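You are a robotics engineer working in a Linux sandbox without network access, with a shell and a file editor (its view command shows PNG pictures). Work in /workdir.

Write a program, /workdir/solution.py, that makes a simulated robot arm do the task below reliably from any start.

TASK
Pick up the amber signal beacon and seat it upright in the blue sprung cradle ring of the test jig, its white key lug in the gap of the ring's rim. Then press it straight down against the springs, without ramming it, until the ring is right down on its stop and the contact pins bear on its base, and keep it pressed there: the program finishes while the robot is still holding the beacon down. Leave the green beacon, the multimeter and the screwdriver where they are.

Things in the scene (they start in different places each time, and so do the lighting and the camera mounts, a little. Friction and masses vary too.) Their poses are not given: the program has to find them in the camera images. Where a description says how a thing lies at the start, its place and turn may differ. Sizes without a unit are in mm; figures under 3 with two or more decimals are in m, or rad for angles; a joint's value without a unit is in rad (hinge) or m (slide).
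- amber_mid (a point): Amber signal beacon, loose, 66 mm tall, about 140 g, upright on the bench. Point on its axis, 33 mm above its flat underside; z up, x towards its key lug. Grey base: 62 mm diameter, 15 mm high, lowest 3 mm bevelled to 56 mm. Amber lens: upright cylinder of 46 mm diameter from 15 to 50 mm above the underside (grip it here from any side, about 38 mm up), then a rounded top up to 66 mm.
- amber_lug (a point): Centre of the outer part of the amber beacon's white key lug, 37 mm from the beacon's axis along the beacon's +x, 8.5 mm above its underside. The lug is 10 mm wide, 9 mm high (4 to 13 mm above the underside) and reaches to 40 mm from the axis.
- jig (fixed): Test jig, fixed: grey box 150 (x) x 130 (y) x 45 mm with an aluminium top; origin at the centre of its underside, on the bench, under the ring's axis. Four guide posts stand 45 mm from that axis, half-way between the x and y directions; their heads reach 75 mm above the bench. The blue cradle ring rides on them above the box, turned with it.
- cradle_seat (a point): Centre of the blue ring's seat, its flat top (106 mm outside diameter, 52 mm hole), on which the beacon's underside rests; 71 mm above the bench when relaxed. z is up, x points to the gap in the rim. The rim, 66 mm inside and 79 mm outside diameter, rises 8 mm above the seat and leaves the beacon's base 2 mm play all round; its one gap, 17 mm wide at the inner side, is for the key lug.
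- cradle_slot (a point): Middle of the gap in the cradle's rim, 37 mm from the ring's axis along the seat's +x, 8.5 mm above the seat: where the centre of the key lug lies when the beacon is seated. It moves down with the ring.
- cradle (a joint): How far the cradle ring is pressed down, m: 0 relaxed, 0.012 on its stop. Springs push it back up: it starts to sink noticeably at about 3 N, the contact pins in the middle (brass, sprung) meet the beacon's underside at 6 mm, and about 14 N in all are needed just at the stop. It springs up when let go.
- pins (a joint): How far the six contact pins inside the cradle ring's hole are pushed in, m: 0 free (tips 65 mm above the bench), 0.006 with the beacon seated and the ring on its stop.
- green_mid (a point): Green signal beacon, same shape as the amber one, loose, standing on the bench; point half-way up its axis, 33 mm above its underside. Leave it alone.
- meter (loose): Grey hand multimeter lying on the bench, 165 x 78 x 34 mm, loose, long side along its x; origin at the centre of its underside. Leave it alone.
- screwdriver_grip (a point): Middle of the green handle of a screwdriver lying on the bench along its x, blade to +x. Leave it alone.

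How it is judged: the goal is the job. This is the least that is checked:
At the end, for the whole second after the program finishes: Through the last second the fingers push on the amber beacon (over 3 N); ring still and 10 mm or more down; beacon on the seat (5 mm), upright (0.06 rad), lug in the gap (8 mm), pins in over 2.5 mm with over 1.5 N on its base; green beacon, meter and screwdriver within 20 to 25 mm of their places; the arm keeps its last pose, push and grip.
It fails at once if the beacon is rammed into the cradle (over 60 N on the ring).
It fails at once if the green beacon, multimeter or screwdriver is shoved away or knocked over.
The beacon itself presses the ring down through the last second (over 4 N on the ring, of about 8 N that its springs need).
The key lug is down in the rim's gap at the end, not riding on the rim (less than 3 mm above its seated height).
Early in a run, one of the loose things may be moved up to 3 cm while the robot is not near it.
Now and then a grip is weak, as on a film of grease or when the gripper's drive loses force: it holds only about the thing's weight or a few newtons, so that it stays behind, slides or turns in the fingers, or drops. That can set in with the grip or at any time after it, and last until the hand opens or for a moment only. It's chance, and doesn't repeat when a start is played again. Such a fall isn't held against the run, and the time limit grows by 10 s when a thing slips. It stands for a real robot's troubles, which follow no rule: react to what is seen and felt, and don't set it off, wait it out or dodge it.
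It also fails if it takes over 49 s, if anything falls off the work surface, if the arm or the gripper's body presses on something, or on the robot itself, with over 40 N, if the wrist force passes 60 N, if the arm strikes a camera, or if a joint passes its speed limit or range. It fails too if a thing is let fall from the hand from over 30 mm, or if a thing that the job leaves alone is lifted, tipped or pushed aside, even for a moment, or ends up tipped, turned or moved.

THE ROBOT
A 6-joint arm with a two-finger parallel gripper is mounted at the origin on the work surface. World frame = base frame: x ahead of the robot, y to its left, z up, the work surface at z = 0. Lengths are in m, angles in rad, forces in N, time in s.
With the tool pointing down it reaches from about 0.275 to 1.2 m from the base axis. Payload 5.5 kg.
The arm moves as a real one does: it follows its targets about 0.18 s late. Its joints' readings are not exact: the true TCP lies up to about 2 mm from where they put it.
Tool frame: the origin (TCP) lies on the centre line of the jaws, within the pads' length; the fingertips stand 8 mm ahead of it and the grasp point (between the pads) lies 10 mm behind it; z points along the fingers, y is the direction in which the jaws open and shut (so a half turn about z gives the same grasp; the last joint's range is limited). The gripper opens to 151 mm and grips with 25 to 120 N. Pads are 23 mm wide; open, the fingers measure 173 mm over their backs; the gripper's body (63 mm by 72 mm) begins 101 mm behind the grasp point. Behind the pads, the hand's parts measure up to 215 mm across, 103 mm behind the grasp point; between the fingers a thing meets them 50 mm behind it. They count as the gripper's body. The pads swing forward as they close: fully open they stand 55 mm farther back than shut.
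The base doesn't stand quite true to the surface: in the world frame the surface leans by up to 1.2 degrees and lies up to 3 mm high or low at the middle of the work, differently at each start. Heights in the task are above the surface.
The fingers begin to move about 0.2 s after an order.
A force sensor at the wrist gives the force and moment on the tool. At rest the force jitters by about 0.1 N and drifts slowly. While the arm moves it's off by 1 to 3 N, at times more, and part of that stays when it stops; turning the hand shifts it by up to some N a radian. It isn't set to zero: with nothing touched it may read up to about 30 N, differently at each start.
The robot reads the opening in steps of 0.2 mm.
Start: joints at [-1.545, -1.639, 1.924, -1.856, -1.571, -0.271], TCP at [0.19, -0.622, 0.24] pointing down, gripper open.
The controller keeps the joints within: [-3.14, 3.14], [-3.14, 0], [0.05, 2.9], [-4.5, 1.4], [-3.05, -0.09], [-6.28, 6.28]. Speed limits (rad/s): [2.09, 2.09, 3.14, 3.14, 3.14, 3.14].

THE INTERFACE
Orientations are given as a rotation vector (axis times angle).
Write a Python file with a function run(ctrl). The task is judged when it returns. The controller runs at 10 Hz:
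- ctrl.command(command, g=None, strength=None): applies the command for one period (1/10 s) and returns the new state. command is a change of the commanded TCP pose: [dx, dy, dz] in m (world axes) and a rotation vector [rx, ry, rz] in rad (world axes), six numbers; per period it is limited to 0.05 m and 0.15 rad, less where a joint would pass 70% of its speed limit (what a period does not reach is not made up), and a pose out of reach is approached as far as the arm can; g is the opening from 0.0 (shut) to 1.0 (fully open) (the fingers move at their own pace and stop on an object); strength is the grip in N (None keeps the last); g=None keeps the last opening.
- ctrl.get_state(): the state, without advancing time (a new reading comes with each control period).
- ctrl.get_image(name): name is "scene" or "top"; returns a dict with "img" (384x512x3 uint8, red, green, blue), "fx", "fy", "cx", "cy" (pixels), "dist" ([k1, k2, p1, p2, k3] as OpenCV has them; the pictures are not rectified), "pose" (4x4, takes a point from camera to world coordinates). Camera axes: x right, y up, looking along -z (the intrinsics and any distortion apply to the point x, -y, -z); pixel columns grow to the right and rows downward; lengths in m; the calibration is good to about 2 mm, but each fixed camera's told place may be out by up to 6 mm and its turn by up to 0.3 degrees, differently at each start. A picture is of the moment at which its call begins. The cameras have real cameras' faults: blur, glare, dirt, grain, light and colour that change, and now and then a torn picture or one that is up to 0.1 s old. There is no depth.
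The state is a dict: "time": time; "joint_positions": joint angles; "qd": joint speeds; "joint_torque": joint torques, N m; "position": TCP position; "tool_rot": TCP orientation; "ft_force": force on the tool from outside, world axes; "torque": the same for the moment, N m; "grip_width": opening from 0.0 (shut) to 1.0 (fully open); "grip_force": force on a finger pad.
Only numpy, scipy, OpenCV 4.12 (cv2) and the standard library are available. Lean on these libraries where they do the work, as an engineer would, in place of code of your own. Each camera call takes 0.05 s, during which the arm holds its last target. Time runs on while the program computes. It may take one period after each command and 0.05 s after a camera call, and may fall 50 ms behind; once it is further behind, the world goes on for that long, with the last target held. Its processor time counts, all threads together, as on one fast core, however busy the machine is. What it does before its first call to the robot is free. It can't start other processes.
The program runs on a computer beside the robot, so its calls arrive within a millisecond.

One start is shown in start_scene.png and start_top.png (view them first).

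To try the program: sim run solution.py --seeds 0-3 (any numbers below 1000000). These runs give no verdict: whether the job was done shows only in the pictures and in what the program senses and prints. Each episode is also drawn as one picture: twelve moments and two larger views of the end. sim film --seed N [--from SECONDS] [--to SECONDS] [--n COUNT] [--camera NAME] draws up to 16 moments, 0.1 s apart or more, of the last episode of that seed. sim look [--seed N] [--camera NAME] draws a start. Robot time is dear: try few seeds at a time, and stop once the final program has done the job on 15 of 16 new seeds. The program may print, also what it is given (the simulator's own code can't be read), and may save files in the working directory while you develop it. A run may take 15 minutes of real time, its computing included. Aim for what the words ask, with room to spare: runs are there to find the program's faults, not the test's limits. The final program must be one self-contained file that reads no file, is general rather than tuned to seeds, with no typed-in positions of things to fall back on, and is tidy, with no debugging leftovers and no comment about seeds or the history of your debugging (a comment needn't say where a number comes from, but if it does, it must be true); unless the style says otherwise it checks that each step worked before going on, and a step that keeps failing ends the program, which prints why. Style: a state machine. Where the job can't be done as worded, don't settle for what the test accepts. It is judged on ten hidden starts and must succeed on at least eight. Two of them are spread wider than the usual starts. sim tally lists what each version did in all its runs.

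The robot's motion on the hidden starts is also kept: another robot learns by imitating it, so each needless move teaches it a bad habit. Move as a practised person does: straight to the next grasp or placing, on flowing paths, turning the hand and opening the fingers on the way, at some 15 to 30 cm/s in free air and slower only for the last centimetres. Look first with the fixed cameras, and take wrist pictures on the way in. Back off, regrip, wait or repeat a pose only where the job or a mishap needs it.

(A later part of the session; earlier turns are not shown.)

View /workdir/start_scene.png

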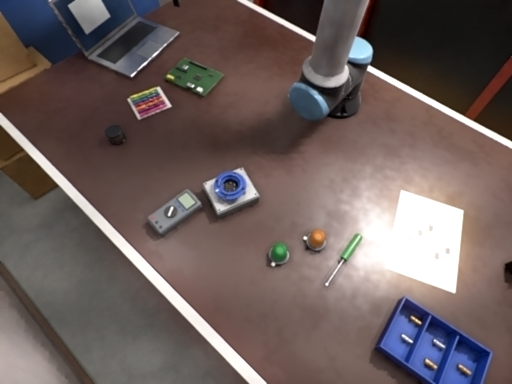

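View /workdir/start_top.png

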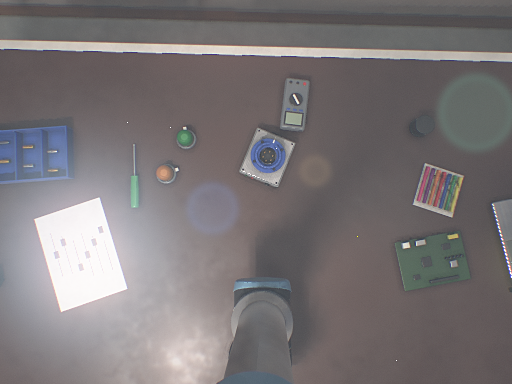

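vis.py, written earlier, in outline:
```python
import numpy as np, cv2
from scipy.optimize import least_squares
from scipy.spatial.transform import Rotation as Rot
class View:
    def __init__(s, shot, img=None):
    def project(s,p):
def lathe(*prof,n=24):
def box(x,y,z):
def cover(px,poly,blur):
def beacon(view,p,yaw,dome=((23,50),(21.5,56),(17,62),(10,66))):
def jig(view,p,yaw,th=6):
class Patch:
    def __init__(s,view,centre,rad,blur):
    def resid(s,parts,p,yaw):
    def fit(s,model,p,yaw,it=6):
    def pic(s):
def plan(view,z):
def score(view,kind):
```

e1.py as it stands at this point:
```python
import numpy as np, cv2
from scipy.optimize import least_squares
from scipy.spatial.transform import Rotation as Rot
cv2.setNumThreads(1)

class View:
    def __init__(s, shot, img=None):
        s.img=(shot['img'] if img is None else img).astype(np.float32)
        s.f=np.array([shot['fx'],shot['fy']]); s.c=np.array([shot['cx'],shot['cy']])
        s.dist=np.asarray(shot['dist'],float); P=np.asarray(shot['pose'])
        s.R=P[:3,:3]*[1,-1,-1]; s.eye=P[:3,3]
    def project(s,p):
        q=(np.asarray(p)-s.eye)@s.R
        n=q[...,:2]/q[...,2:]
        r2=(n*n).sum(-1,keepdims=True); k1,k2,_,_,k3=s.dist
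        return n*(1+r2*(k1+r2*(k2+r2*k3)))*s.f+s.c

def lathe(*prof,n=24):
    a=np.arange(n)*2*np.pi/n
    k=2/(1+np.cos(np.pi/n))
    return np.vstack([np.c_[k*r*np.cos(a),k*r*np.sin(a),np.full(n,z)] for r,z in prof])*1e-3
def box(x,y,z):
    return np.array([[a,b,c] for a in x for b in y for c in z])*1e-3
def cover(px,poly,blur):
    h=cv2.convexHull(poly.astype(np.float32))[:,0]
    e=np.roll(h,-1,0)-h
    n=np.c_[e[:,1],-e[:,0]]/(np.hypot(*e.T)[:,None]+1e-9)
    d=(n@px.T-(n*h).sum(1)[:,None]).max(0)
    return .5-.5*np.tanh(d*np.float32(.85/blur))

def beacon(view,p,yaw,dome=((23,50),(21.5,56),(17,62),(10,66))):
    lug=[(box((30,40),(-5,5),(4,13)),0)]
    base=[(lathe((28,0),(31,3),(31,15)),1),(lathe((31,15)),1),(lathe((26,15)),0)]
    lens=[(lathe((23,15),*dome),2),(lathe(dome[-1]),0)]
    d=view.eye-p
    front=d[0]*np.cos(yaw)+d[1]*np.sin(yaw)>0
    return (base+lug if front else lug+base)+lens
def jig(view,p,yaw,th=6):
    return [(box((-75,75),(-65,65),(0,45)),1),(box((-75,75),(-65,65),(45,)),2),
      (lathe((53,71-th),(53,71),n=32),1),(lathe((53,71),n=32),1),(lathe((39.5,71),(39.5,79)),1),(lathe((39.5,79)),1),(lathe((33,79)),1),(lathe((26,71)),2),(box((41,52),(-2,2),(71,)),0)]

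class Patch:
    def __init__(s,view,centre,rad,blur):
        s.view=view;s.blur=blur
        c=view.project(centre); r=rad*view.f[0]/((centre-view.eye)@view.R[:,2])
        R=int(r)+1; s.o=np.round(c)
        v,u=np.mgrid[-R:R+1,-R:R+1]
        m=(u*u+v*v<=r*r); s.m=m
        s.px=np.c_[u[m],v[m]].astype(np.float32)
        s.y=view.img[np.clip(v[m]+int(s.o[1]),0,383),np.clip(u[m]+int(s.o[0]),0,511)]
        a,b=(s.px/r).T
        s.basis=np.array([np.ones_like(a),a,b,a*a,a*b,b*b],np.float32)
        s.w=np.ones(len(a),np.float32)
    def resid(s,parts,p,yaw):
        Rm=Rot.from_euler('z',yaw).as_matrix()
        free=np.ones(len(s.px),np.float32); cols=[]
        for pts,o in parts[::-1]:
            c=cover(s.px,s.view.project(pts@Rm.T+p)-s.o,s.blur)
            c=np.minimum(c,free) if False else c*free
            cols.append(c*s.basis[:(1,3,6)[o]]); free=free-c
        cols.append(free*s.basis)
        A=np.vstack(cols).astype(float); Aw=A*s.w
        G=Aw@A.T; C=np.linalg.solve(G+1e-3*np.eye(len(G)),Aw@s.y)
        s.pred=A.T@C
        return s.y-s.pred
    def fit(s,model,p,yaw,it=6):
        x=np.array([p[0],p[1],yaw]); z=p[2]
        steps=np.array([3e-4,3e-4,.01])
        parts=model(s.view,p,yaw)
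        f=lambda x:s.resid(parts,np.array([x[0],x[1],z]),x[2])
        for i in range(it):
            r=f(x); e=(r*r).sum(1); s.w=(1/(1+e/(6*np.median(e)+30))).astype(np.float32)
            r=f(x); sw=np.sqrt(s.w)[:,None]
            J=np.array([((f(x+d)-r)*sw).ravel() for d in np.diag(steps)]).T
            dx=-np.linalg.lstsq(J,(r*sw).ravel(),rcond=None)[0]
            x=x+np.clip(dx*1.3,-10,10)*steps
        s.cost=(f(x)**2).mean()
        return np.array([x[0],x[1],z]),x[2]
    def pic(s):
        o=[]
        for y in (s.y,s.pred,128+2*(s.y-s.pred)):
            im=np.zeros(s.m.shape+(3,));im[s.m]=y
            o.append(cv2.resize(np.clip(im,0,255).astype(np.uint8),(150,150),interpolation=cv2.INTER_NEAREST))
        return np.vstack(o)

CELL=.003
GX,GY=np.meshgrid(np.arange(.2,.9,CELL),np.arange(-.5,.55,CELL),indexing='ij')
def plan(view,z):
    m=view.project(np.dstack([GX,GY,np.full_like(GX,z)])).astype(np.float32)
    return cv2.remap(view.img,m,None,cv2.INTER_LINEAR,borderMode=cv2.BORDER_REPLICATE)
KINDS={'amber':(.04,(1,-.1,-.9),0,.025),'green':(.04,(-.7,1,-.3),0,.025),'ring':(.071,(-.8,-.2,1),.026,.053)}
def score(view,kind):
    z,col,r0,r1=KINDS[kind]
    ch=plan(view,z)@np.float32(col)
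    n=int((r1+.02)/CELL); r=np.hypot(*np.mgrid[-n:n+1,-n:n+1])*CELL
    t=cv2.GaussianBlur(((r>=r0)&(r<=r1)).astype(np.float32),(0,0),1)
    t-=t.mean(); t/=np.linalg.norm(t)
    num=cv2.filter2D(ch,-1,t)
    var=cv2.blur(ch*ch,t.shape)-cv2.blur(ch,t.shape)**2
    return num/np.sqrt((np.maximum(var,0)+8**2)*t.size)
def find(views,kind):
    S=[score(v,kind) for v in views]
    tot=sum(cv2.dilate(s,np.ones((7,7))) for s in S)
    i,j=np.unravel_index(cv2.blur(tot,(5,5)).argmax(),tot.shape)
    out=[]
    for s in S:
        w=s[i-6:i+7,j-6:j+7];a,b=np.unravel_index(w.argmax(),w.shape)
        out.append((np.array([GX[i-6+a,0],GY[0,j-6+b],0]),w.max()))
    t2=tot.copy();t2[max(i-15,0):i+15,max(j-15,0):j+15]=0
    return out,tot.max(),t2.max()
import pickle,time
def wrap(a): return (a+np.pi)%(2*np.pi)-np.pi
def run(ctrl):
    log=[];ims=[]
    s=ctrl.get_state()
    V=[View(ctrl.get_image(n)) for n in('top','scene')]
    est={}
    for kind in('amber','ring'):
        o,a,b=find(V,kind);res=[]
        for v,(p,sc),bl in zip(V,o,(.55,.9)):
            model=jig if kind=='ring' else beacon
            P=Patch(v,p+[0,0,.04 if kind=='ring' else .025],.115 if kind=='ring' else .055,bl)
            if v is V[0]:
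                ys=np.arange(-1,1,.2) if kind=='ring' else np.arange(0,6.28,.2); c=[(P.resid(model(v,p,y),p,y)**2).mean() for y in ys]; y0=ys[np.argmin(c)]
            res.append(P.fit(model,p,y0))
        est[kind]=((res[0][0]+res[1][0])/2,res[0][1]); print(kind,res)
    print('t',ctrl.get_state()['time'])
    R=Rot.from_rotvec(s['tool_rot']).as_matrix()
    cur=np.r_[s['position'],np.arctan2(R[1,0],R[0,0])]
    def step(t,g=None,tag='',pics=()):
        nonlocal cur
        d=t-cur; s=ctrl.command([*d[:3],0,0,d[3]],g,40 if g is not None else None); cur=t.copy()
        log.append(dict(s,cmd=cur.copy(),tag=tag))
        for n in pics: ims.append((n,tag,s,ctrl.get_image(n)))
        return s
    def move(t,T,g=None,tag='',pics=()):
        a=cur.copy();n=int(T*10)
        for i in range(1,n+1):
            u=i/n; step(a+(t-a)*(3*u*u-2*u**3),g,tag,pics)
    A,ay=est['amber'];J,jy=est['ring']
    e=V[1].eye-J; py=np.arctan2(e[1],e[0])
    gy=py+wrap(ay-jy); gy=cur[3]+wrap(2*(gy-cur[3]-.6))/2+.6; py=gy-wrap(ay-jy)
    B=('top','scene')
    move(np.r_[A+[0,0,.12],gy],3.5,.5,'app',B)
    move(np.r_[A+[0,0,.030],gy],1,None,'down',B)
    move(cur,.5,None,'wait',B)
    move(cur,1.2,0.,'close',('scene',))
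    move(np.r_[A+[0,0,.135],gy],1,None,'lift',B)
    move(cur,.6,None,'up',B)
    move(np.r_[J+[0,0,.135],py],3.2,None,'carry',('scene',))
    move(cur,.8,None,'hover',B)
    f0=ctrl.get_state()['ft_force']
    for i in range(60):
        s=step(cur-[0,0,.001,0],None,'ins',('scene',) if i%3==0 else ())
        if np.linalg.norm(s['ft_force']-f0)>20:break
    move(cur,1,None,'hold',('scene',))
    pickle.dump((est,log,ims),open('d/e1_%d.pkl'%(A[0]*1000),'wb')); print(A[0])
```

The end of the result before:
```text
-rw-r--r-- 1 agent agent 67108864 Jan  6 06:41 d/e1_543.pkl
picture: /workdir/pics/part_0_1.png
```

```bash
cd /workdir; rm d/e1*; python3 - <<'E'
s=open('e1.py').read()
s=s.replace("for n in pics: ims.append((n,tag,s,ctrl.get_image(n)))","""for n in pics:
            im=ctrl.get_image(n); im['img']=im['img'][60:300,120:400].copy(); ims.append((n,tag,s,im))""")
s=s.replace("move(np.r_[A+[0,0,.12],gy],3.5,.5,'app',B)","""move(np.r_[A+[0,0,.12],gy],3.5,.5,'app',B)
    v=View(ctrl.get_image('scene')); o,_,_=find([v],'amber'); q,_=Patch(v,o[0][0]+[0,0,.025],.055,.9).fit(beacon,o[0][0],ay)
    print('moved',q-sc0)
    if np.linalg.norm(q-sc0)>.006: A=A+q-sc0; move(np.r_[A+[0,0,.12],gy],.5)""")
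s=s.replace("print(kind,res)","print(kind,res)\n        if kind=='amber': sc0=res[1][0]")
open('e1.py','w').write(s)
E
sim run e1.py --seeds 1-2; ls d
```

```text
seed 1: ran (29.7 s, 0.3 s of it while the program computed)
  peaks (forces smoothed over 0.04 s; joint_speed as a share of its limit): {'wrist_N': 33.94, 'joint_speed': 0.29}
  printed:
    amber [(array([0.56225558, 0.26336209, 0.        ]), np.float64(0.18763463346367126)), (array([0.57144434, 0.25640969, 0.        ]), np.float64(0.1842281178034184))]
    ring [(array([0.5292777 , 0.04189564, 0.        ]), np.float64(0.4442590476524476)), (array([0.53904081, 0.03894961, 0.        ]), np.float64(0.4598410903274268))]
    t 0.4
    moved [ 0.02288728 -0.01040463  0.        ]
    0.5897372347201745
seed 2: ran (30.08 s, 0.18 s of it while the program computed)
  peaks (forces smoothed over 0.04 s; joint_speed as a share of its limit): {'wrist_N': 52.29, 'joint_speed': 0.29}
  printed:
    amber [(array([0.54654696, 0.10503817, 0.        ]), np.float64(3.6679898514586133)), (array([0.54050631, 0.11198168, 0.        ]), np.float64(3.7275063434698796))]
    ring [(array([ 0.57750954, -0.12652556,  0.        ]), np.float64(-0.4083023365827809)), (array([ 0.57593037, -0.11718068,  0.        ]), np.float64(-0.40294548009491177))]
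    t 0.2833
    moved [0.01422768 0.0099196  0.        ]
    0.5577543181070207
seed 1 drawn, picture: /workdir/pics/film_16_1.png
seed 2 drawn, picture: /workdir/pics/film_16_2.png
2 run
cap0.pkl
cap1.pkl
cap10.pkl
cap11.pkl
cap2.pkl
cap3.pkl
cap4.pkl
cap5.pkl
cap6.pkl
cap7.pkl
cap8.pkl
cap9.pkl
e1_557.pkl
e1_589.pkl
```

```bash
cd /workdir; cat > t2.py <<'E'
import pickle,numpy as np,cv2
from vis import *
np.set_printoptions(precision=2,suppress=True,linewidth=200)
rows=[]
for f in('589','557'):
    est,log,ims=pickle.load(open(f'd/e1_{f}.pkl','rb'))
    f0=log[0]['ft_force'];t0=log[0]['torque']
    for i,l in enumerate(log):
        if l['tag'] in('app','carry') and i%4: continue
        if f=='557' and l['tag'] not in('ins','hold','close'):continue
        print('%5.2f %-5s'%(l['time'],l['tag']),l['position']*1e3,(l['position']-l['cmd'][:3])*1e3,l['ft_force']-f0,(l['torque']-t0)*1e3,'%.1f %.1f'%(l['grip_width']*151,l['grip_force']))
    sel=[]
    for tag in('wait','close','up','hover','hold'):
        sel.append([x for x in ims if x[1]==tag and x[0]=='scene'][-1])
    sel.append([x for x in ims if x[1]=='up' and x[0]=='top'][-1])
    r=[]
    for n,tag,s,im in sel:
        c=(View(im).project(s['position'])-[120,60]).astype(int)
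        r.append(cv2.resize(cv2.getRectSubPix(im['img'],(60,60),(float(c[0]),float(c[1]))),(300,300),interpolation=cv2.INTER_CUBIC))
    rows.append(np.hstack(r))
cv2.imwrite('f.png',np.vstack(rows)[...,::-1])
E
python3 t2.py
```

View /workdir/f.png

```text
 0.50 app   [ 190.21 -621.45  240.  ] [-0.79 -1.96  0.28] [0. 0. 0.] [0. 0. 0.] 151.0 0.0
 1.30 app   [ 203.07 -591.38  235.96] [ -7.9  -18.6    2.61] [-0.68 -1.03  0.65] [-173.87   76.04  -10.01] 75.5 0.0
 2.10 app   [ 238.83 -507.96  224.6 ] [-13.2  -31.24   4.33] [-0.43 -0.97 -0.13] [-241.78  156.3   -49.67] 75.5 0.0
 2.90 app   [ 290.99 -386.58  208.14] [-16.43 -39.46   5.51] [-0.85 -0.86 -0.13] [-319.64  200.64  -89.3 ] 75.5 0.0
 3.70 app   [ 352.64 -242.92  188.5 ] [-17.77 -43.18   5.92] [-0.41 -1.07 -0.88] [-347.91  237.89 -131.62] 75.5 0.0
 4.50 app   [416.77 -92.88 168.  ] [-17.47 -42.48   5.76] [-0.01  0.67  0.79] [-337.48  241.38 -174.13] 75.5 0.0
 5.30 app   [476.79  48.   148.93] [-15.37 -37.13   5.14] [-0.46  0.55  0.19] [-307.69  233.71 -201.27] 75.5 0.0
 6.10 app   [526.15 164.   133.15] [-11.28 -27.05   3.78] [-0.39  2.36 -0.15] [-237.92  188.59 -214.64] 75.5 0.0
 6.90 app   [558.05 239.16 122.85] [ -5.25 -12.42   1.72] [ 0.09  2.9  -0.66] [-123.91  123.49 -214.27] 75.5 0.0
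 7.55       [566.86 259.47 120.04] [-2.37  0.67  0.04] [-0.24  3.52 -0.33] [ -19.32  119.22 -214.88] 75.5 0.0
 7.65       [568.34 259.02 119.99] [-6.56  2.8  -0.01] [-0.27  3.42 -0.26] [ -19.09  168.84 -210.72] 75.5 0.0
 7.75       [572.02 257.5  120.03] [-9.66  4.36  0.03] [-0.29  3.01  0.36] [ -22.54  145.47 -206.51] 75.5 0.0
 7.85       [577.44 255.12 120.04] [-9.92  4.56  0.04] [-0.35  4.09 -0.37] [ -43.28   90.53 -215.01] 75.5 0.0
 7.95       [582.99 252.63 120.03] [-6.75  3.15  0.03] [1.08 3.4  0.09] [ -77.44   18.13 -215.12] 75.5 0.0
 8.05 down  [586.92 250.82 119.88] [-2.82  1.34  2.4 ] [ 0.26  3.87 -0.21] [ -90.07   -1.8  -212.53] 75.5 0.0
 8.25 down  [589.45 249.66 117.53] [-0.29  0.18  6.89] [-0.03  3.67  0.28] [ -60.48   67.44 -204.7 ] 75.5 0.0
 8.45 down  [589.76 249.52 111.33] [ 0.03  0.04 10.77] [0.58 3.73 0.23] [ -58.3    89.59 -205.77] 75.5 0.0
 8.65 down  [589.76 249.5  101.79] [ 0.02  0.02 13.47] [0.06 3.63 0.52] [ -50.92   77.72 -212.69] 75.5 0.0
 8.85 down  [589.75 249.51  89.94] [ 0.01  0.03 14.94] [0.41 3.3  0.78] [ -58.68   74.13 -214.01] 75.5 0.0
 9.05 down  [589.78 249.5   76.89] [ 0.04  0.02 15.21] [0.77 3.51 0.34] [ -61.24   82.01 -210.15] 75.5 0.0
 9.25 down  [589.77 249.5   63.67] [ 0.03  0.02 14.23] [0.7  3.86 0.63] [ -49.64   85.32 -224.8 ] 75.5 0.0
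 9.45 down  [589.71 249.48  51.35] [-0.03 -0.   11.99] [0.13 3.7  0.3 ] [ -57.12   80.36 -209.54] 75.5 0.0
 9.65 down  [589.7  249.48  41.08] [-0.03 -0.    8.56] [0.45 3.29 0.14] [ -52.89   83.26 -208.84] 75.5 0.0
 9.85 down  [589.63 249.5   33.82] [-0.1   0.01  3.82] [-0.01  3.46 -0.07] [ -56.34   80.78 -204.8 ] 75.5 0.0
10.05 wait  [589.7  249.48  30.65] [-0.04 -0.    0.65] [ 0.4   3.72 -0.1 ] [ -53.74   81.31 -223.33] 75.5 0.0
10.25 wait  [589.7  249.46  30.05] [-0.04 -0.02  0.05] [ 0.39  3.34 -0.28] [ -50.91   77.62 -209.09] 75.5 0.0
10.45 wait  [589.73 249.49  30.02] [-0.01  0.01  0.02] [ 0.45  3.64 -0.2 ] [ -54.7    82.62 -213.94] 75.5 0.0
10.65 wait  [589.72 249.49  30.04] [-0.02  0.01  0.04] [ 0.36  3.5  -0.02] [ -54.99   84.15 -216.6 ] 75.5 0.0
10.85 wait  [589.71 249.46  30.  ] [-0.03 -0.02 -0.  ] [ 0.3   3.5  -0.25] [ -51.81   93.07 -205.73] 75.5 0.0
11.05 close [589.74 249.47  30.01] [ 0.   -0.02  0.01] [ 0.38  3.56 -0.24] [ -48.92   80.86 -213.44] 75.5 0.0
11.20 close [589.72 249.47  30.  ] [-0.01 -0.02 -0.  ] [ 0.6   3.43 -0.38] [ -47.18   71.   -204.13] 69.0 0.0
11.35 close [589.8  249.48  30.06] [ 0.06 -0.01  0.06] [-1.77  2.78 10.72] [ 191.38  925.2  -214.85] 45.2 7.7
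11.50 close [590.22 249.53  30.44] [0.48 0.05 0.44] [0.89 3.42 4.69] [ -17.24  -10.01 -216.48] 44.0 42.3
11.65 close [590.2  249.59  30.44] [0.46 0.11 0.44] [0.97 3.43 4.71] [ -13.51  -11.5  -221.64] 44.0 42.3
11.80 close [590.27 249.56  30.46] [0.53 0.08 0.46] [0.84 3.23 4.74] [ -20.32   -4.49 -208.78] 44.0 42.3
11.95 close [590.23 249.57  30.43] [0.5  0.09 0.43] [0.7  3.29 4.8 ] [ -14.84   -1.09 -214.49] 44.0 42.3
12.10 close [590.27 249.55  30.47] [0.53 0.06 0.47] [0.86 3.45 4.65] [ -13.27  -15.06 -210.86] 44.0 42.3
12.25 close [590.22 249.51  30.44] [0.49 0.03 0.44] [1.07 3.44 4.74] [ -18.04  -16.29 -221.59] 44.0 42.3
12.40 close [590.24 249.51  30.44] [0.5  0.03 0.44] [0.92 3.22 4.84] [ -20.25   -8.99 -214.99] 44.0 42.3
12.55 close [590.27 249.56  30.48] [0.54 0.07 0.48] [0.89 3.38 4.79] [ -19.22   -8.91 -213.34] 44.0 42.3
12.70 close [590.27 249.56  30.45] [0.53 0.08 0.45] [0.89 3.39 4.94] [ -11.87   -9.72 -214.81] 44.0 42.3
12.85 lift  [590.09 249.54  30.53] [ 0.35  0.06 -2.41] [ 1.15  3.75 -0.38] [ -26.99  -25.51 -221.61] 44.0 41.8
13.05 lift  [589.56 249.45  32.82] [-0.18 -0.03 -8.1 ] [ 0.09  3.55 -2.09] [ -47.02   93.86 -217.31] 44.0 41.7
13.25 lift  [589.59 249.43  40.01] [ -0.15  -0.05 -12.67] [ 0.76  4.07 -2.42] [ -58.76   95.82 -205.65] 44.0 41.7
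13.45 lift  [589.64 249.47  51.13] [ -0.1   -0.01 -15.83] [ 0.11  3.02 -2.52] [ -56.38   97.58 -213.4 ] 44.0 41.7
13.65 lift  [589.66 249.48  64.88] [ -0.08  -0.   -17.62] [ 0.71  3.58 -2.99] [ -53.11  102.63 -205.21] 44.0 41.7
13.85 lift  [589.73 249.49  80.17] [ -0.01   0.   -17.87] [ 0.44  3.85 -3.43] [ -56.35  102.02 -211.39] 44.0 41.7
14.05 lift  [589.74 249.5   95.61] [  0.01   0.02 -16.71] [ 0.45  3.23 -2.08] [ -53.5    91.99 -206.11] 44.0 41.7
14.25 lift  [589.74 249.45 109.95] [  0.01  -0.03 -14.13] [ 0.19  3.23 -1.49] [ -49.87   93.99 -216.09] 44.0 41.7
14.45 lift  [589.76 249.48 121.97] [  0.03   0.   -10.09] [-0.43  4.   -2.24] [ -57.03  103.4  -215.46] 44.0 41.7
14.65 lift  [589.73 249.51 130.39] [-0.01  0.03 -4.61] [ 0.32  3.3  -1.51] [ -53.93   93.46 -204.25] 44.0 41.7
14.85 up    [589.7  249.48 134.2 ] [-0.03 -0.   -0.8 ] [ 0.18  3.71 -1.26] [ -58.2    88.76 -211.24] 44.0 41.7
15.05 up    [589.65 249.47 134.81] [-0.09 -0.01 -0.19] [-0.01  3.83 -1.67] [ -46.93   97.61 -206.44] 44.0 41.7
15.25 up    [589.58 249.48 134.84] [-0.16 -0.01 -0.16] [ 0.23  3.67 -1.88] [ -53.1    89.02 -201.71] 44.0 41.7
15.45 up    [589.58 249.49 134.84] [-0.16  0.01 -0.16] [ 0.26  3.31 -1.7 ] [ -58.     93.36 -215.31] 44.0 41.7
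15.65 up    [589.64 249.47 134.88] [-0.1  -0.01 -0.12] [ 0.28  3.51 -1.78] [ -69.48  101.25 -222.1 ] 44.0 41.7
15.85 up    [589.61 249.5  134.89] [-0.13  0.01 -0.11] [ 0.29  3.64 -1.47] [ -57.95   95.21 -198.21] 44.0 41.7
16.20 carry [589.46 248.94 134.88] [ 0.34  1.81 -0.12] [-0.13  3.69 -1.73] [ -23.86   82.45 -220.16] 44.0 41.7
16.80 carry [586.31 237.14 134.88] [ 1.71  6.95 -0.12] [ 0.27  3.89 -1.63] [ -11.98   68.9  -214.3 ] 44.0 41.7
17.40 carry [579.53 211.55 134.89] [ 2.68 10.55 -0.11] [ 0.33  3.63 -1.88] [   7.7    67.54 -217.33] 44.0 41.7
18.00 carry [570.36 176.99 134.91] [ 3.23 12.54 -0.09] [ 0.2   4.22 -1.34] [  -0.61   71.95 -200.  ] 44.0 41.7
18.60 carry [560.13 138.35 134.9 ] [ 3.36 12.89 -0.1 ] [-0.14  4.28 -1.62] [  -2.03   71.04 -212.47] 44.0 41.7
19.20 carry [550.05 100.55 134.88] [ 3.   11.64 -0.12] [-0.16  3.98 -1.5 ] [ -16.18   70.73 -204.64] 44.0 41.7
19.80 carry [541.51  68.5  134.88] [ 2.22  8.78 -0.12] [ 0.57  3.53 -1.52] [ -37.44   74.75 -198.13] 44.0 41.7
20.40 carry [535.81  47.04 134.87] [ 1.02  4.27 -0.13] [-0.29  3.86 -1.86] [ -65.2    81.66 -197.87] 44.0 41.7
20.85 hover [534.13  40.78 134.89] [-0.03  0.36 -0.11] [-0.35  3.61 -1.56] [ -97.52   90.72 -201.88] 44.0 41.7
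21.05 hover [534.06  40.48 134.89] [-0.1   0.06 -0.11] [-0.17  3.77 -1.49] [ -78.96   84.3  -208.66] 44.0 41.7
21.25 hover [534.05  40.43 134.9 ] [-0.11  0.01 -0.1 ] [ 0.11  3.76 -1.56] [ -74.07   87.62 -209.52] 44.0 41.7
21.45 hover [534.05  40.46 134.91] [-0.11  0.04 -0.09] [-0.22  3.82 -1.54] [ -85.91   80.78 -210.96] 44.0 41.7
21.65 hover [534.03  40.46 134.85] [-0.13  0.04 -0.15] [-0.25  3.9  -1.54] [ -76.38   82.55 -197.53] 44.0 41.7
21.85 hover [534.03  40.44 134.89] [-0.13  0.02 -0.11] [-0.17  3.77 -1.55] [ -82.82   83.29 -202.27] 44.0 41.7
22.05 hover [534.05  40.45 134.89] [-0.11  0.03 -0.11] [-0.01  3.6  -1.58] [ -87.05   70.58 -208.57] 44.0 41.7
22.25 hover [534.03  40.43 134.88] [-0.13  0.01 -0.12] [-0.1   3.88 -1.53] [ -80.53   81.39 -205.67] 44.0 41.7
22.45 ins   [534.03  40.44 134.78] [-0.13  0.02  0.78] [-0.08  3.69 -1.52] [ -81.01   83.2  -203.5 ] 44.0 41.7
22.60 ins   [534.03  40.47 134.13] [-0.13  0.05  1.13] [-0.26  4.15 -1.11] [ -78.25   88.75 -203.66] 44.0 41.7
22.70 ins   [534.07  40.45 133.46] [-0.09  0.03  1.46] [-0.32  3.63 -1.39] [ -81.39   88.1  -200.31] 44.0 41.7
22.80 ins   [534.02  40.47 132.55] [-0.14  0.05  1.55] [-0.25  4.11 -1.38] [ -75.82   81.79 -195.08] 44.0 41.7
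22.95 ins   [534.07  40.44 131.32] [-0.09  0.02  1.32] [ 0.12  4.25 -1.04] [ -78.62   84.21 -197.5 ] 44.0 41.7
23.05 ins   [534.08  40.45 130.52] [-0.08  0.02  1.52] [-0.27  4.33 -1.52] [ -78.06   75.7  -194.32] 44.0 41.7
23.15 ins   [534.04  40.46 129.56] [-0.12  0.04  1.56] [-0.44  3.94 -1.23] [ -81.38   75.23 -199.13] 44.0 41.7
23.30 ins   [534.04  40.46 128.3 ] [-0.12  0.04  1.3 ] [-0.05  4.16 -1.3 ] [ -74.7    85.19 -202.09] 44.0 41.7
23.40 ins   [534.05  40.46 127.49] [-0.11  0.04  1.49] [-0.07  3.73 -1.44] [ -83.3    88.8  -202.32] 44.0 41.7
23.50 ins   [534.    40.47 126.56] [-0.16  0.05  1.56] [-0.35  3.94 -1.48] [ -79.21   82.41 -200.6 ] 44.0 41.7
23.65 ins   [534.02  40.44 125.29] [-0.14  0.02  1.29] [-0.48  3.93 -1.42] [ -73.27   87.13 -198.13] 44.0 41.7
23.75 ins   [534.04  40.44 124.5 ] [-0.12  0.02  1.5 ] [-0.13  3.96 -1.45] [ -71.79   81.   -201.05] 44.0 41.7
23.85 ins   [534.06  40.46 123.59] [-0.1   0.03  1.59] [ 0.05  3.58 -1.34] [ -77.62   86.34 -206.11] 44.0 41.7
24.00 ins   [534.02  40.47 122.28] [-0.13  0.05  1.28] [-0.03  4.42 -1.42] [ -79.37   88.21 -199.44] 44.0 41.7
24.10 ins   [534.02  40.48 121.47] [-0.14  0.05  1.47] [-0.46  3.6  -1.42] [ -78.35   87.46 -212.18] 44.0 41.7
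24.20 ins   [534.04  40.46 120.54] [-0.12  0.04  1.54] [-0.26  3.89 -1.1 ] [ -74.88   84.98 -203.35] 44.0 41.7
24.35 ins   [534.01  40.46 119.28] [-0.15  0.04  1.28] [-0.31  3.6  -1.  ] [ -73.66   90.53 -200.25] 44.0 41.7
24.45 ins   [534.03  40.49 118.48] [-0.13  0.07  1.48] [-0.31  3.92 -1.23] [ -81.13   76.75 -194.34] 44.0 41.7
24.55 ins   [534.06  40.43 117.58] [-0.1   0.    1.58] [ 0.07  3.98 -1.75] [ -76.23   79.06 -203.54] 44.0 41.7
24.70 ins   [534.02  40.48 116.29] [-0.14  0.05  1.29] [-0.09  4.24 -1.4 ] [ -76.75   74.07 -205.97] 44.0 41.7
24.80 ins   [534.05  40.45 115.51] [-0.11  0.03  1.51] [-0.13  4.1  -1.6 ] [ -81.38   74.12 -199.35] 44.0 41.7
24.90 ins   [534.04  40.47 114.57] [-0.11  0.04  1.57] [-0.05  3.99 -1.74] [ -78.5    79.07 -208.79] 44.0 41.7
25.05 ins   [534.04  40.46 113.33] [-0.11  0.04  1.33] [-0.14  3.84 -1.5 ] [ -87.52   69.27 -204.08] 44.0 41.7
25.15 ins   [534.05  40.47 112.5 ] [-0.11  0.04  1.5 ] [ 0.06  3.9  -1.28] [ -77.46   78.52 -199.18] 44.0 41.7
25.25 ins   [534.03  40.47 111.57] [-0.13  0.05  1.57] [ 0.02  4.05 -1.24] [ -76.85   79.14 -195.01] 44.0 41.7
25.40 ins   [534.15  40.45 110.43] [-0.01  0.03  1.43] [-0.84  4.07  1.63] [  34.42  407.2  -193.93] 44.0 42.0
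25.50 ins   [534.19  40.44 109.69] [0.03 0.02 1.69] [-0.98  3.93  1.56] [  53.53  456.79 -183.98] 44.0 42.0
25.60 ins   [534.19  40.43 108.77] [0.03 0.01 1.77] [-1.    4.2   2.39] [  76.21  512.32 -184.29] 44.0 42.0
25.75 ins   [534.23  40.44 107.55] [0.07 0.02 1.55] [-1.01  4.22  2.72] [  92.81  583.84 -178.47] 44.0 42.1
25.85 ins   [534.24  40.42 106.76] [ 0.08 -0.    1.76] [-0.8   4.4   3.26] [ 120.89  610.98 -179.82] 44.0 42.2
25.95 ins   [534.25  40.42 105.84] [ 0.09 -0.    1.84] [-1.32  4.44  4.03] [ 139.22  732.67 -170.33] 44.0 42.2
26.10 ins   [534.27  40.43 104.62] [0.11 0.   1.62] [-1.3   3.91  4.16] [ 134.21  704.47 -182.23] 44.0 42.3
26.20 ins   [534.37  40.39 103.88] [ 0.21 -0.03  1.88] [-1.61  4.36  4.54] [ 183.88  778.34 -174.89] 44.0 42.3
26.30 ins   [534.33  40.43 102.95] [0.18 0.01 1.95] [-1.72  4.06  5.12] [ 210.79  856.57 -181.53] 44.0 42.4
26.45 ins   [534.37  40.38 101.71] [ 0.21 -0.04  1.71] [-2.04  4.06  5.62] [ 219.79  891.48 -172.1 ] 44.0 42.4
26.55 ins   [534.45  40.35 100.97] [ 0.29 -0.07  1.97] [-2.18  3.92  6.09] [ 255.48  976.24 -178.48] 44.0 42.5
26.65 ins   [534.4   40.41 100.04] [ 0.24 -0.02  2.04] [-2.37  4.1   6.93] [ 273.54 1089.2  -162.69] 44.0 42.5
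26.80 ins   [534.42  40.37  98.79] [ 0.26 -0.05  1.79] [-3.95  3.89 12.01] [ 404.19 1710.38 -152.94] 44.0 43.1
26.90 ins   [534.92  40.29  98.51] [ 0.76 -0.14  2.51] [-5.17  5.13 21.64] [ 869.47 2423.45 -143.  ] 44.0 44.1
27.00 hold  [535.47  40.18  98.28] [ 1.31 -0.24  2.28] [-6.07  4.96 29.09] [1122.52 2940.54 -135.03] 44.0 44.9
27.15 hold  [535.94  40.06  98.15] [ 1.78 -0.36  2.15] [-6.46  4.78 31.72] [1176.87 2996.94 -135.92] 44.0 45.2
27.30 hold  [535.94  40.07  98.07] [ 1.79 -0.35  2.07] [-6.75  5.03 32.5 ] [1213.64 3152.92 -116.14] 44.0 45.3
27.45 hold  [536.01  40.07  98.11] [ 1.86 -0.35  2.11] [-6.81  5.09 32.6 ] [1222.42 3230.05 -117.52] 44.0 45.4
27.60 hold  [536.    40.05  98.1 ] [ 1.84 -0.37  2.1 ] [-6.95  4.94 32.88] [1236.48 3243.88 -114.94] 44.0 45.4
27.75 hold  [536.    40.07  98.11] [ 1.84 -0.36  2.11] [-6.97  5.03 32.84] [1223.81 3260.76 -120.23] 44.0 45.4
27.90 hold  [535.98  40.06  98.11] [ 1.82 -0.36  2.11] [-7.05  4.87 32.8 ] [1235.42 3251.21 -123.15] 44.0 45.4
28.05 hold  [535.98  40.07  98.07] [ 1.82 -0.35  2.07] [-6.82  5.07 32.91] [1229.56 3254.04 -117.15] 44.0 45.4
28.20 hold  [536.    40.1   98.11] [ 1.84 -0.33  2.11] [-7.01  5.1  32.95] [1234.38 3245.85 -121.87] 44.0 45.4
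28.35 hold  [535.99  40.07  98.08] [ 1.83 -0.36  2.08] [-7.    5.03 32.96] [1227.58 3249.93 -115.5 ] 44.0 45.4
10.93 close [557.74 118.42  30.04] [-0.02 -0.01  0.04] [ 0.24  0.1  -0.31] [ 36.73 -22.93  -7.28] 75.5 0.0
11.08 close [557.7  118.42  30.01] [-0.05 -0.01  0.01] [ 0.44 -0.01 -0.37] [ 35.52 -25.01  -0.97] 69.0 0.0
11.23 close [557.72 118.41  30.03] [-0.03 -0.02  0.03] [-1.57 -0.08  8.21] [  53.2  -345.49   15.71] 45.2 8.1
11.38 close [558.21 118.37  30.4 ] [ 0.45 -0.06  0.4 ] [0.35 0.13 4.73] [25.85  7.06  6.07] 44.0 42.3
11.53 close [558.21 118.35  30.4 ] [ 0.45 -0.08  0.4 ] [0.28 0.13 4.74] [36.92  4.59 -0.16] 44.0 42.3
11.68 close [558.18 118.36  30.39] [ 0.42 -0.07  0.39] [ 0.25 -0.    4.79] [43.16  6.4   0.42] 44.0 42.3
11.83 close [558.19 118.36  30.4 ] [ 0.44 -0.07  0.4 ] [0.35 0.05 4.93] [36.85  8.63  5.97] 44.0 42.3
11.98 close [558.19 118.35  30.42] [ 0.44 -0.08  0.42] [0.33 0.1  4.8 ] [43.08  7.39  8.03] 44.0 42.3
12.13 close [558.15 118.32  30.36] [ 0.4  -0.11  0.36] [0.24 0.17 4.72] [26.37  9.18  3.95] 44.0 42.3
12.28 close [558.18 118.35  30.42] [ 0.42 -0.08  0.42] [0.29 0.08 4.81] [36.05  2.82 -0.96] 44.0 42.3
12.43 close [558.2  118.36  30.41] [ 0.44 -0.07  0.41] [ 0.12 -0.06  5.05] [27.94 -1.19  3.78] 44.0 42.3
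12.58 close [558.19 118.37  30.43] [ 0.44 -0.06  0.43] [0.26 0.09 4.89] [37.59  4.2  -1.5 ] 44.0 42.3
22.33 ins   [ 576.59 -121.81  134.83] [-0.13  0.05  0.83] [-0.43  1.4  -1.46] [ 176.53  531.18 -145.72] 44.0 41.6
22.48 ins   [ 576.6  -121.82  134.13] [-0.12  0.03  1.13] [-0.44  1.16 -1.76] [ 192.83  527.67 -145.62] 44.0 41.6
22.58 ins   [ 576.62 -121.84  133.47] [-0.1   0.01  1.47] [-0.38  0.93 -1.52] [ 187.98  524.43 -151.97] 44.0 41.6
22.68 ins   [ 576.56 -121.8   132.52] [-0.16  0.05  1.52] [-0.66  1.38 -1.35] [ 183.28  521.76 -147.47] 44.0 41.6
22.83 ins   [ 576.59 -121.83  131.33] [-0.13  0.02  1.33] [-0.95  1.41 -1.59] [ 179.74  527.99 -149.98] 44.0 41.6
22.93 ins   [ 576.59 -121.81  130.47] [-0.13  0.04  1.47] [-0.48  1.13 -1.38] [ 186.32  525.23 -138.46] 44.0 41.6
23.03 ins   [ 576.6  -121.8   129.58] [-0.12  0.05  1.58] [-0.54  1.27 -1.38] [ 189.74  526.84 -151.71] 44.0 41.6
23.18 ins   [ 576.58 -121.78  128.3 ] [-0.14  0.07  1.3 ] [-0.38  1.34 -1.13] [ 186.27  524.67 -147.76] 44.0 41.6
23.28 ins   [ 576.59 -121.81  127.49] [-0.13  0.04  1.49] [-0.83  1.32 -0.98] [ 182.51  520.29 -148.16] 44.0 41.6
23.38 ins   [ 576.58 -121.82  126.57] [-0.14  0.03  1.57] [-0.52  1.58 -1.27] [ 181.61  517.75 -144.39] 44.0 41.6
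23.53 ins   [ 576.59 -121.82  125.31] [-0.13  0.04  1.31] [-0.39  1.16 -1.25] [ 180.89  528.12 -147.85] 44.0 41.6
23.63 ins   [ 576.59 -121.84  124.49] [-0.13  0.01  1.49] [-0.66  1.19 -1.18] [ 187.47  516.64 -149.37] 44.0 41.6
23.73 ins   [ 576.57 -121.82  123.58] [-0.15  0.03  1.58] [-0.34  1.4  -1.18] [ 186.18  521.92 -145.85] 44.0 41.6
23.88 ins   [ 576.61 -121.84  122.31] [-0.11  0.02  1.31] [-0.41  1.21 -0.99] [ 178.89  516.56 -157.61] 44.0 41.6
23.98 ins   [ 576.6  -121.85  121.5 ] [-0.12  0.    1.5 ] [-0.81  1.19 -1.22] [ 182.38  524.07 -146.81] 44.0 41.6
24.08 ins   [ 576.58 -121.82  120.59] [-0.14  0.03  1.59] [-0.41  1.33 -1.03] [ 174.64  514.41 -143.3 ] 44.0 41.6
24.23 ins   [ 576.57 -121.82  119.29] [-0.15  0.03  1.29] [-0.17  1.28 -1.08] [ 184.6   523.9  -140.06] 44.0 41.6
24.33 ins   [ 576.59 -121.83  118.49] [-0.13  0.02  1.49] [-0.53  1.2  -1.11] [ 186.18  533.06 -137.52] 44.0 41.6
24.43 ins   [ 576.6  -121.8   117.58] [-0.12  0.05  1.58] [-0.54  1.18 -1.38] [ 193.2   524.34 -145.95] 44.0 41.6
24.58 ins   [ 576.54 -121.79  116.27] [-0.18  0.06  1.27] [-0.36  0.99 -1.29] [ 190.44  517.57 -154.03] 44.0 41.6
24.68 ins   [ 576.61 -121.84  115.51] [-0.11  0.01  1.51] [-0.5   1.25 -1.44] [ 191.91  523.2  -149.48] 44.0 41.6
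24.78 ins   [ 576.62 -121.81  114.59] [-0.1   0.04  1.59] [-0.46  1.22 -1.3 ] [ 186.28  512.63 -153.21] 44.0 41.6
24.93 ins   [ 576.59 -121.8   113.26] [-0.13  0.06  1.26] [-0.55  1.26 -1.34] [ 178.4   518.95 -149.43] 44.0 41.6
25.03 ins   [ 576.61 -121.8   112.51] [-0.11  0.05  1.51] [-0.54  1.26 -1.37] [ 187.67  526.7  -142.72] 44.0 41.6
25.13 ins   [ 576.57 -121.82  111.55] [-0.15  0.03  1.55] [-0.28  1.25 -1.3 ] [ 185.09  521.95 -144.35] 44.0 41.6
25.28 ins   [ 576.59 -121.8   110.3 ] [-0.13  0.05  1.3 ] [-0.57  1.24 -1.55] [ 188.75  520.75 -140.96] 44.0 41.6
25.38 ins   [ 576.56 -121.79  109.47] [-0.16  0.06  1.47] [-0.63  1.12 -1.53] [ 184.26  524.21 -140.3 ] 44.0 41.6
25.48 ins   [ 576.58 -121.79  108.56] [-0.14  0.06  1.56] [-0.92  1.25 -1.49] [ 187.76  517.79 -145.93] 44.0 41.6
25.63 ins   [ 576.58 -121.82  107.3 ] [-0.14  0.04  1.3 ] [-0.52  1.2  -1.18] [ 186.28  529.56 -151.05] 44.0 41.6
25.73 ins   [ 576.7  -121.88  106.64] [-0.02 -0.02  1.64] [-1.58  1.49  1.47] [ 300.39  841.64 -131.81] 44.0 41.9
25.83 ins   [ 576.71 -121.88  105.78] [-0.01 -0.02  1.78] [-1.58  1.4   1.8 ] [ 335.27  925.62 -122.28] 44.0 42.0
25.98 ins   [ 576.72 -121.92  104.54] [ 0.   -0.06  1.54] [-1.61  1.44  2.35] [ 352.89  954.35 -116.5 ] 44.0 42.0
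26.08 ins   [ 576.75 -121.93  103.74] [ 0.03 -0.08  1.74] [-1.8   1.26  3.04] [ 390.52 1008.72 -121.75] 44.0 42.0
26.18 ins   [ 576.76 -121.89  102.83] [ 0.04 -0.04  1.83] [-2.25  1.42  3.22] [ 437.31 1107.19 -108.76] 44.0 42.1
26.33 ins   [ 576.79 -121.92  101.6 ] [ 0.07 -0.07  1.6 ] [-2.52  1.76  3.83] [ 446.71 1128.38 -118.9 ] 44.0 42.2
26.43 ins   [ 576.82 -121.93  100.85] [ 0.1  -0.08  1.85] [-2.31  1.52  4.26] [ 474.93 1155.79 -114.14] 44.0 42.2
26.53 ins   [ 576.78 -121.92   99.91] [ 0.06 -0.07  1.91] [-2.64  1.62  4.54] [ 512.6  1258.1  -105.41] 44.0 42.2
26.68 ins   [ 576.81 -121.96   98.67] [ 0.09 -0.11  1.67] [-3.22  1.51  5.49] [ 580.55 1438.8  -116.81] 44.0 42.3
26.78 ins   [ 576.82 -121.94   97.88] [ 0.1  -0.09  1.88] [-3.44  1.46  6.07] [ 623.62 1567.97 -100.74] 44.0 42.3
26.88 ins   [ 576.79 -121.95   96.95] [ 0.07 -0.1   1.95] [-3.87  1.55  6.6 ] [ 672.59 1703.91  -97.17] 44.0 42.4
27.03 ins   [ 576.8  -121.96   95.72] [ 0.08 -0.11  1.72] [-4.56  2.1   7.26] [ 731.28 1888.91  -93.91] 44.0 42.5
27.13 ins   [ 576.8  -121.96   94.87] [ 0.08 -0.11  1.87] [-4.6   2.13  7.57] [ 769.82 2030.64  -93.66] 44.0 42.5
27.23 ins   [ 576.82 -122.16   94.27] [ 0.1  -0.31  2.27] [-13.05   2.32  23.03] [1169.13 5267.87  -20.88] 44.0 44.1
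27.38 hold  [ 576.94 -122.45   93.84] [ 0.22 -0.6   1.84] [-22.95   4.29  39.99] [2113.34 9090.92    0.68] 44.0 45.8
27.53 hold  [ 576.99 -122.6    93.75] [ 0.27 -0.75  1.75] [-25.61   4.57  44.39] [ 2511.88 10169.53    17.25] 44.0 46.3
27.68 hold  [ 577.03 -122.61   93.77] [ 0.31 -0.76  1.77] [-25.9    5.14  45.46] [ 2589.04 10376.56    13.41] 44.0 46.4
27.83 hold  [ 577.02 -122.56   93.74] [ 0.3  -0.71  1.74] [-26.14   5.05  45.57] [ 2578.66 10405.9     23.95] 44.0 46.4
27.98 hold  [ 577.   -122.57   93.72] [ 0.28 -0.72  1.72] [-26.07   5.12  45.34] [ 2586.12 10415.95    18.48] 44.0 46.4
28.13 hold  [ 577.03 -122.61   93.78] [ 0.31 -0.76  1.78] [-26.25   5.02  45.46] [ 2585.41 10405.41    18.86] 44.0 46.4
28.28 hold  [ 577.03 -122.59   93.74] [ 0.31 -0.74  1.74] [-26.4    5.    45.43] [ 2588.21 10420.57    12.56] 44.0 46.4
28.43 hold  [ 577.02 -122.59   93.75] [ 0.3  -0.74  1.75] [-26.17   5.05  45.43] [ 2581.49 10428.04    17.15] 44.0 46.4
28.58 hold  [ 577.03 -122.6    93.75] [ 0.31 -0.74  1.75] [-26.04   4.93  45.56] [ 2585.05 10421.12    12.79] 44.0 46.4
28.73 hold  [ 577.   -122.57   93.75] [ 0.29 -0.72  1.75] [-25.92   5.02  45.62] [ 2593.5  10418.95    18.29] 44.0 46.4
```

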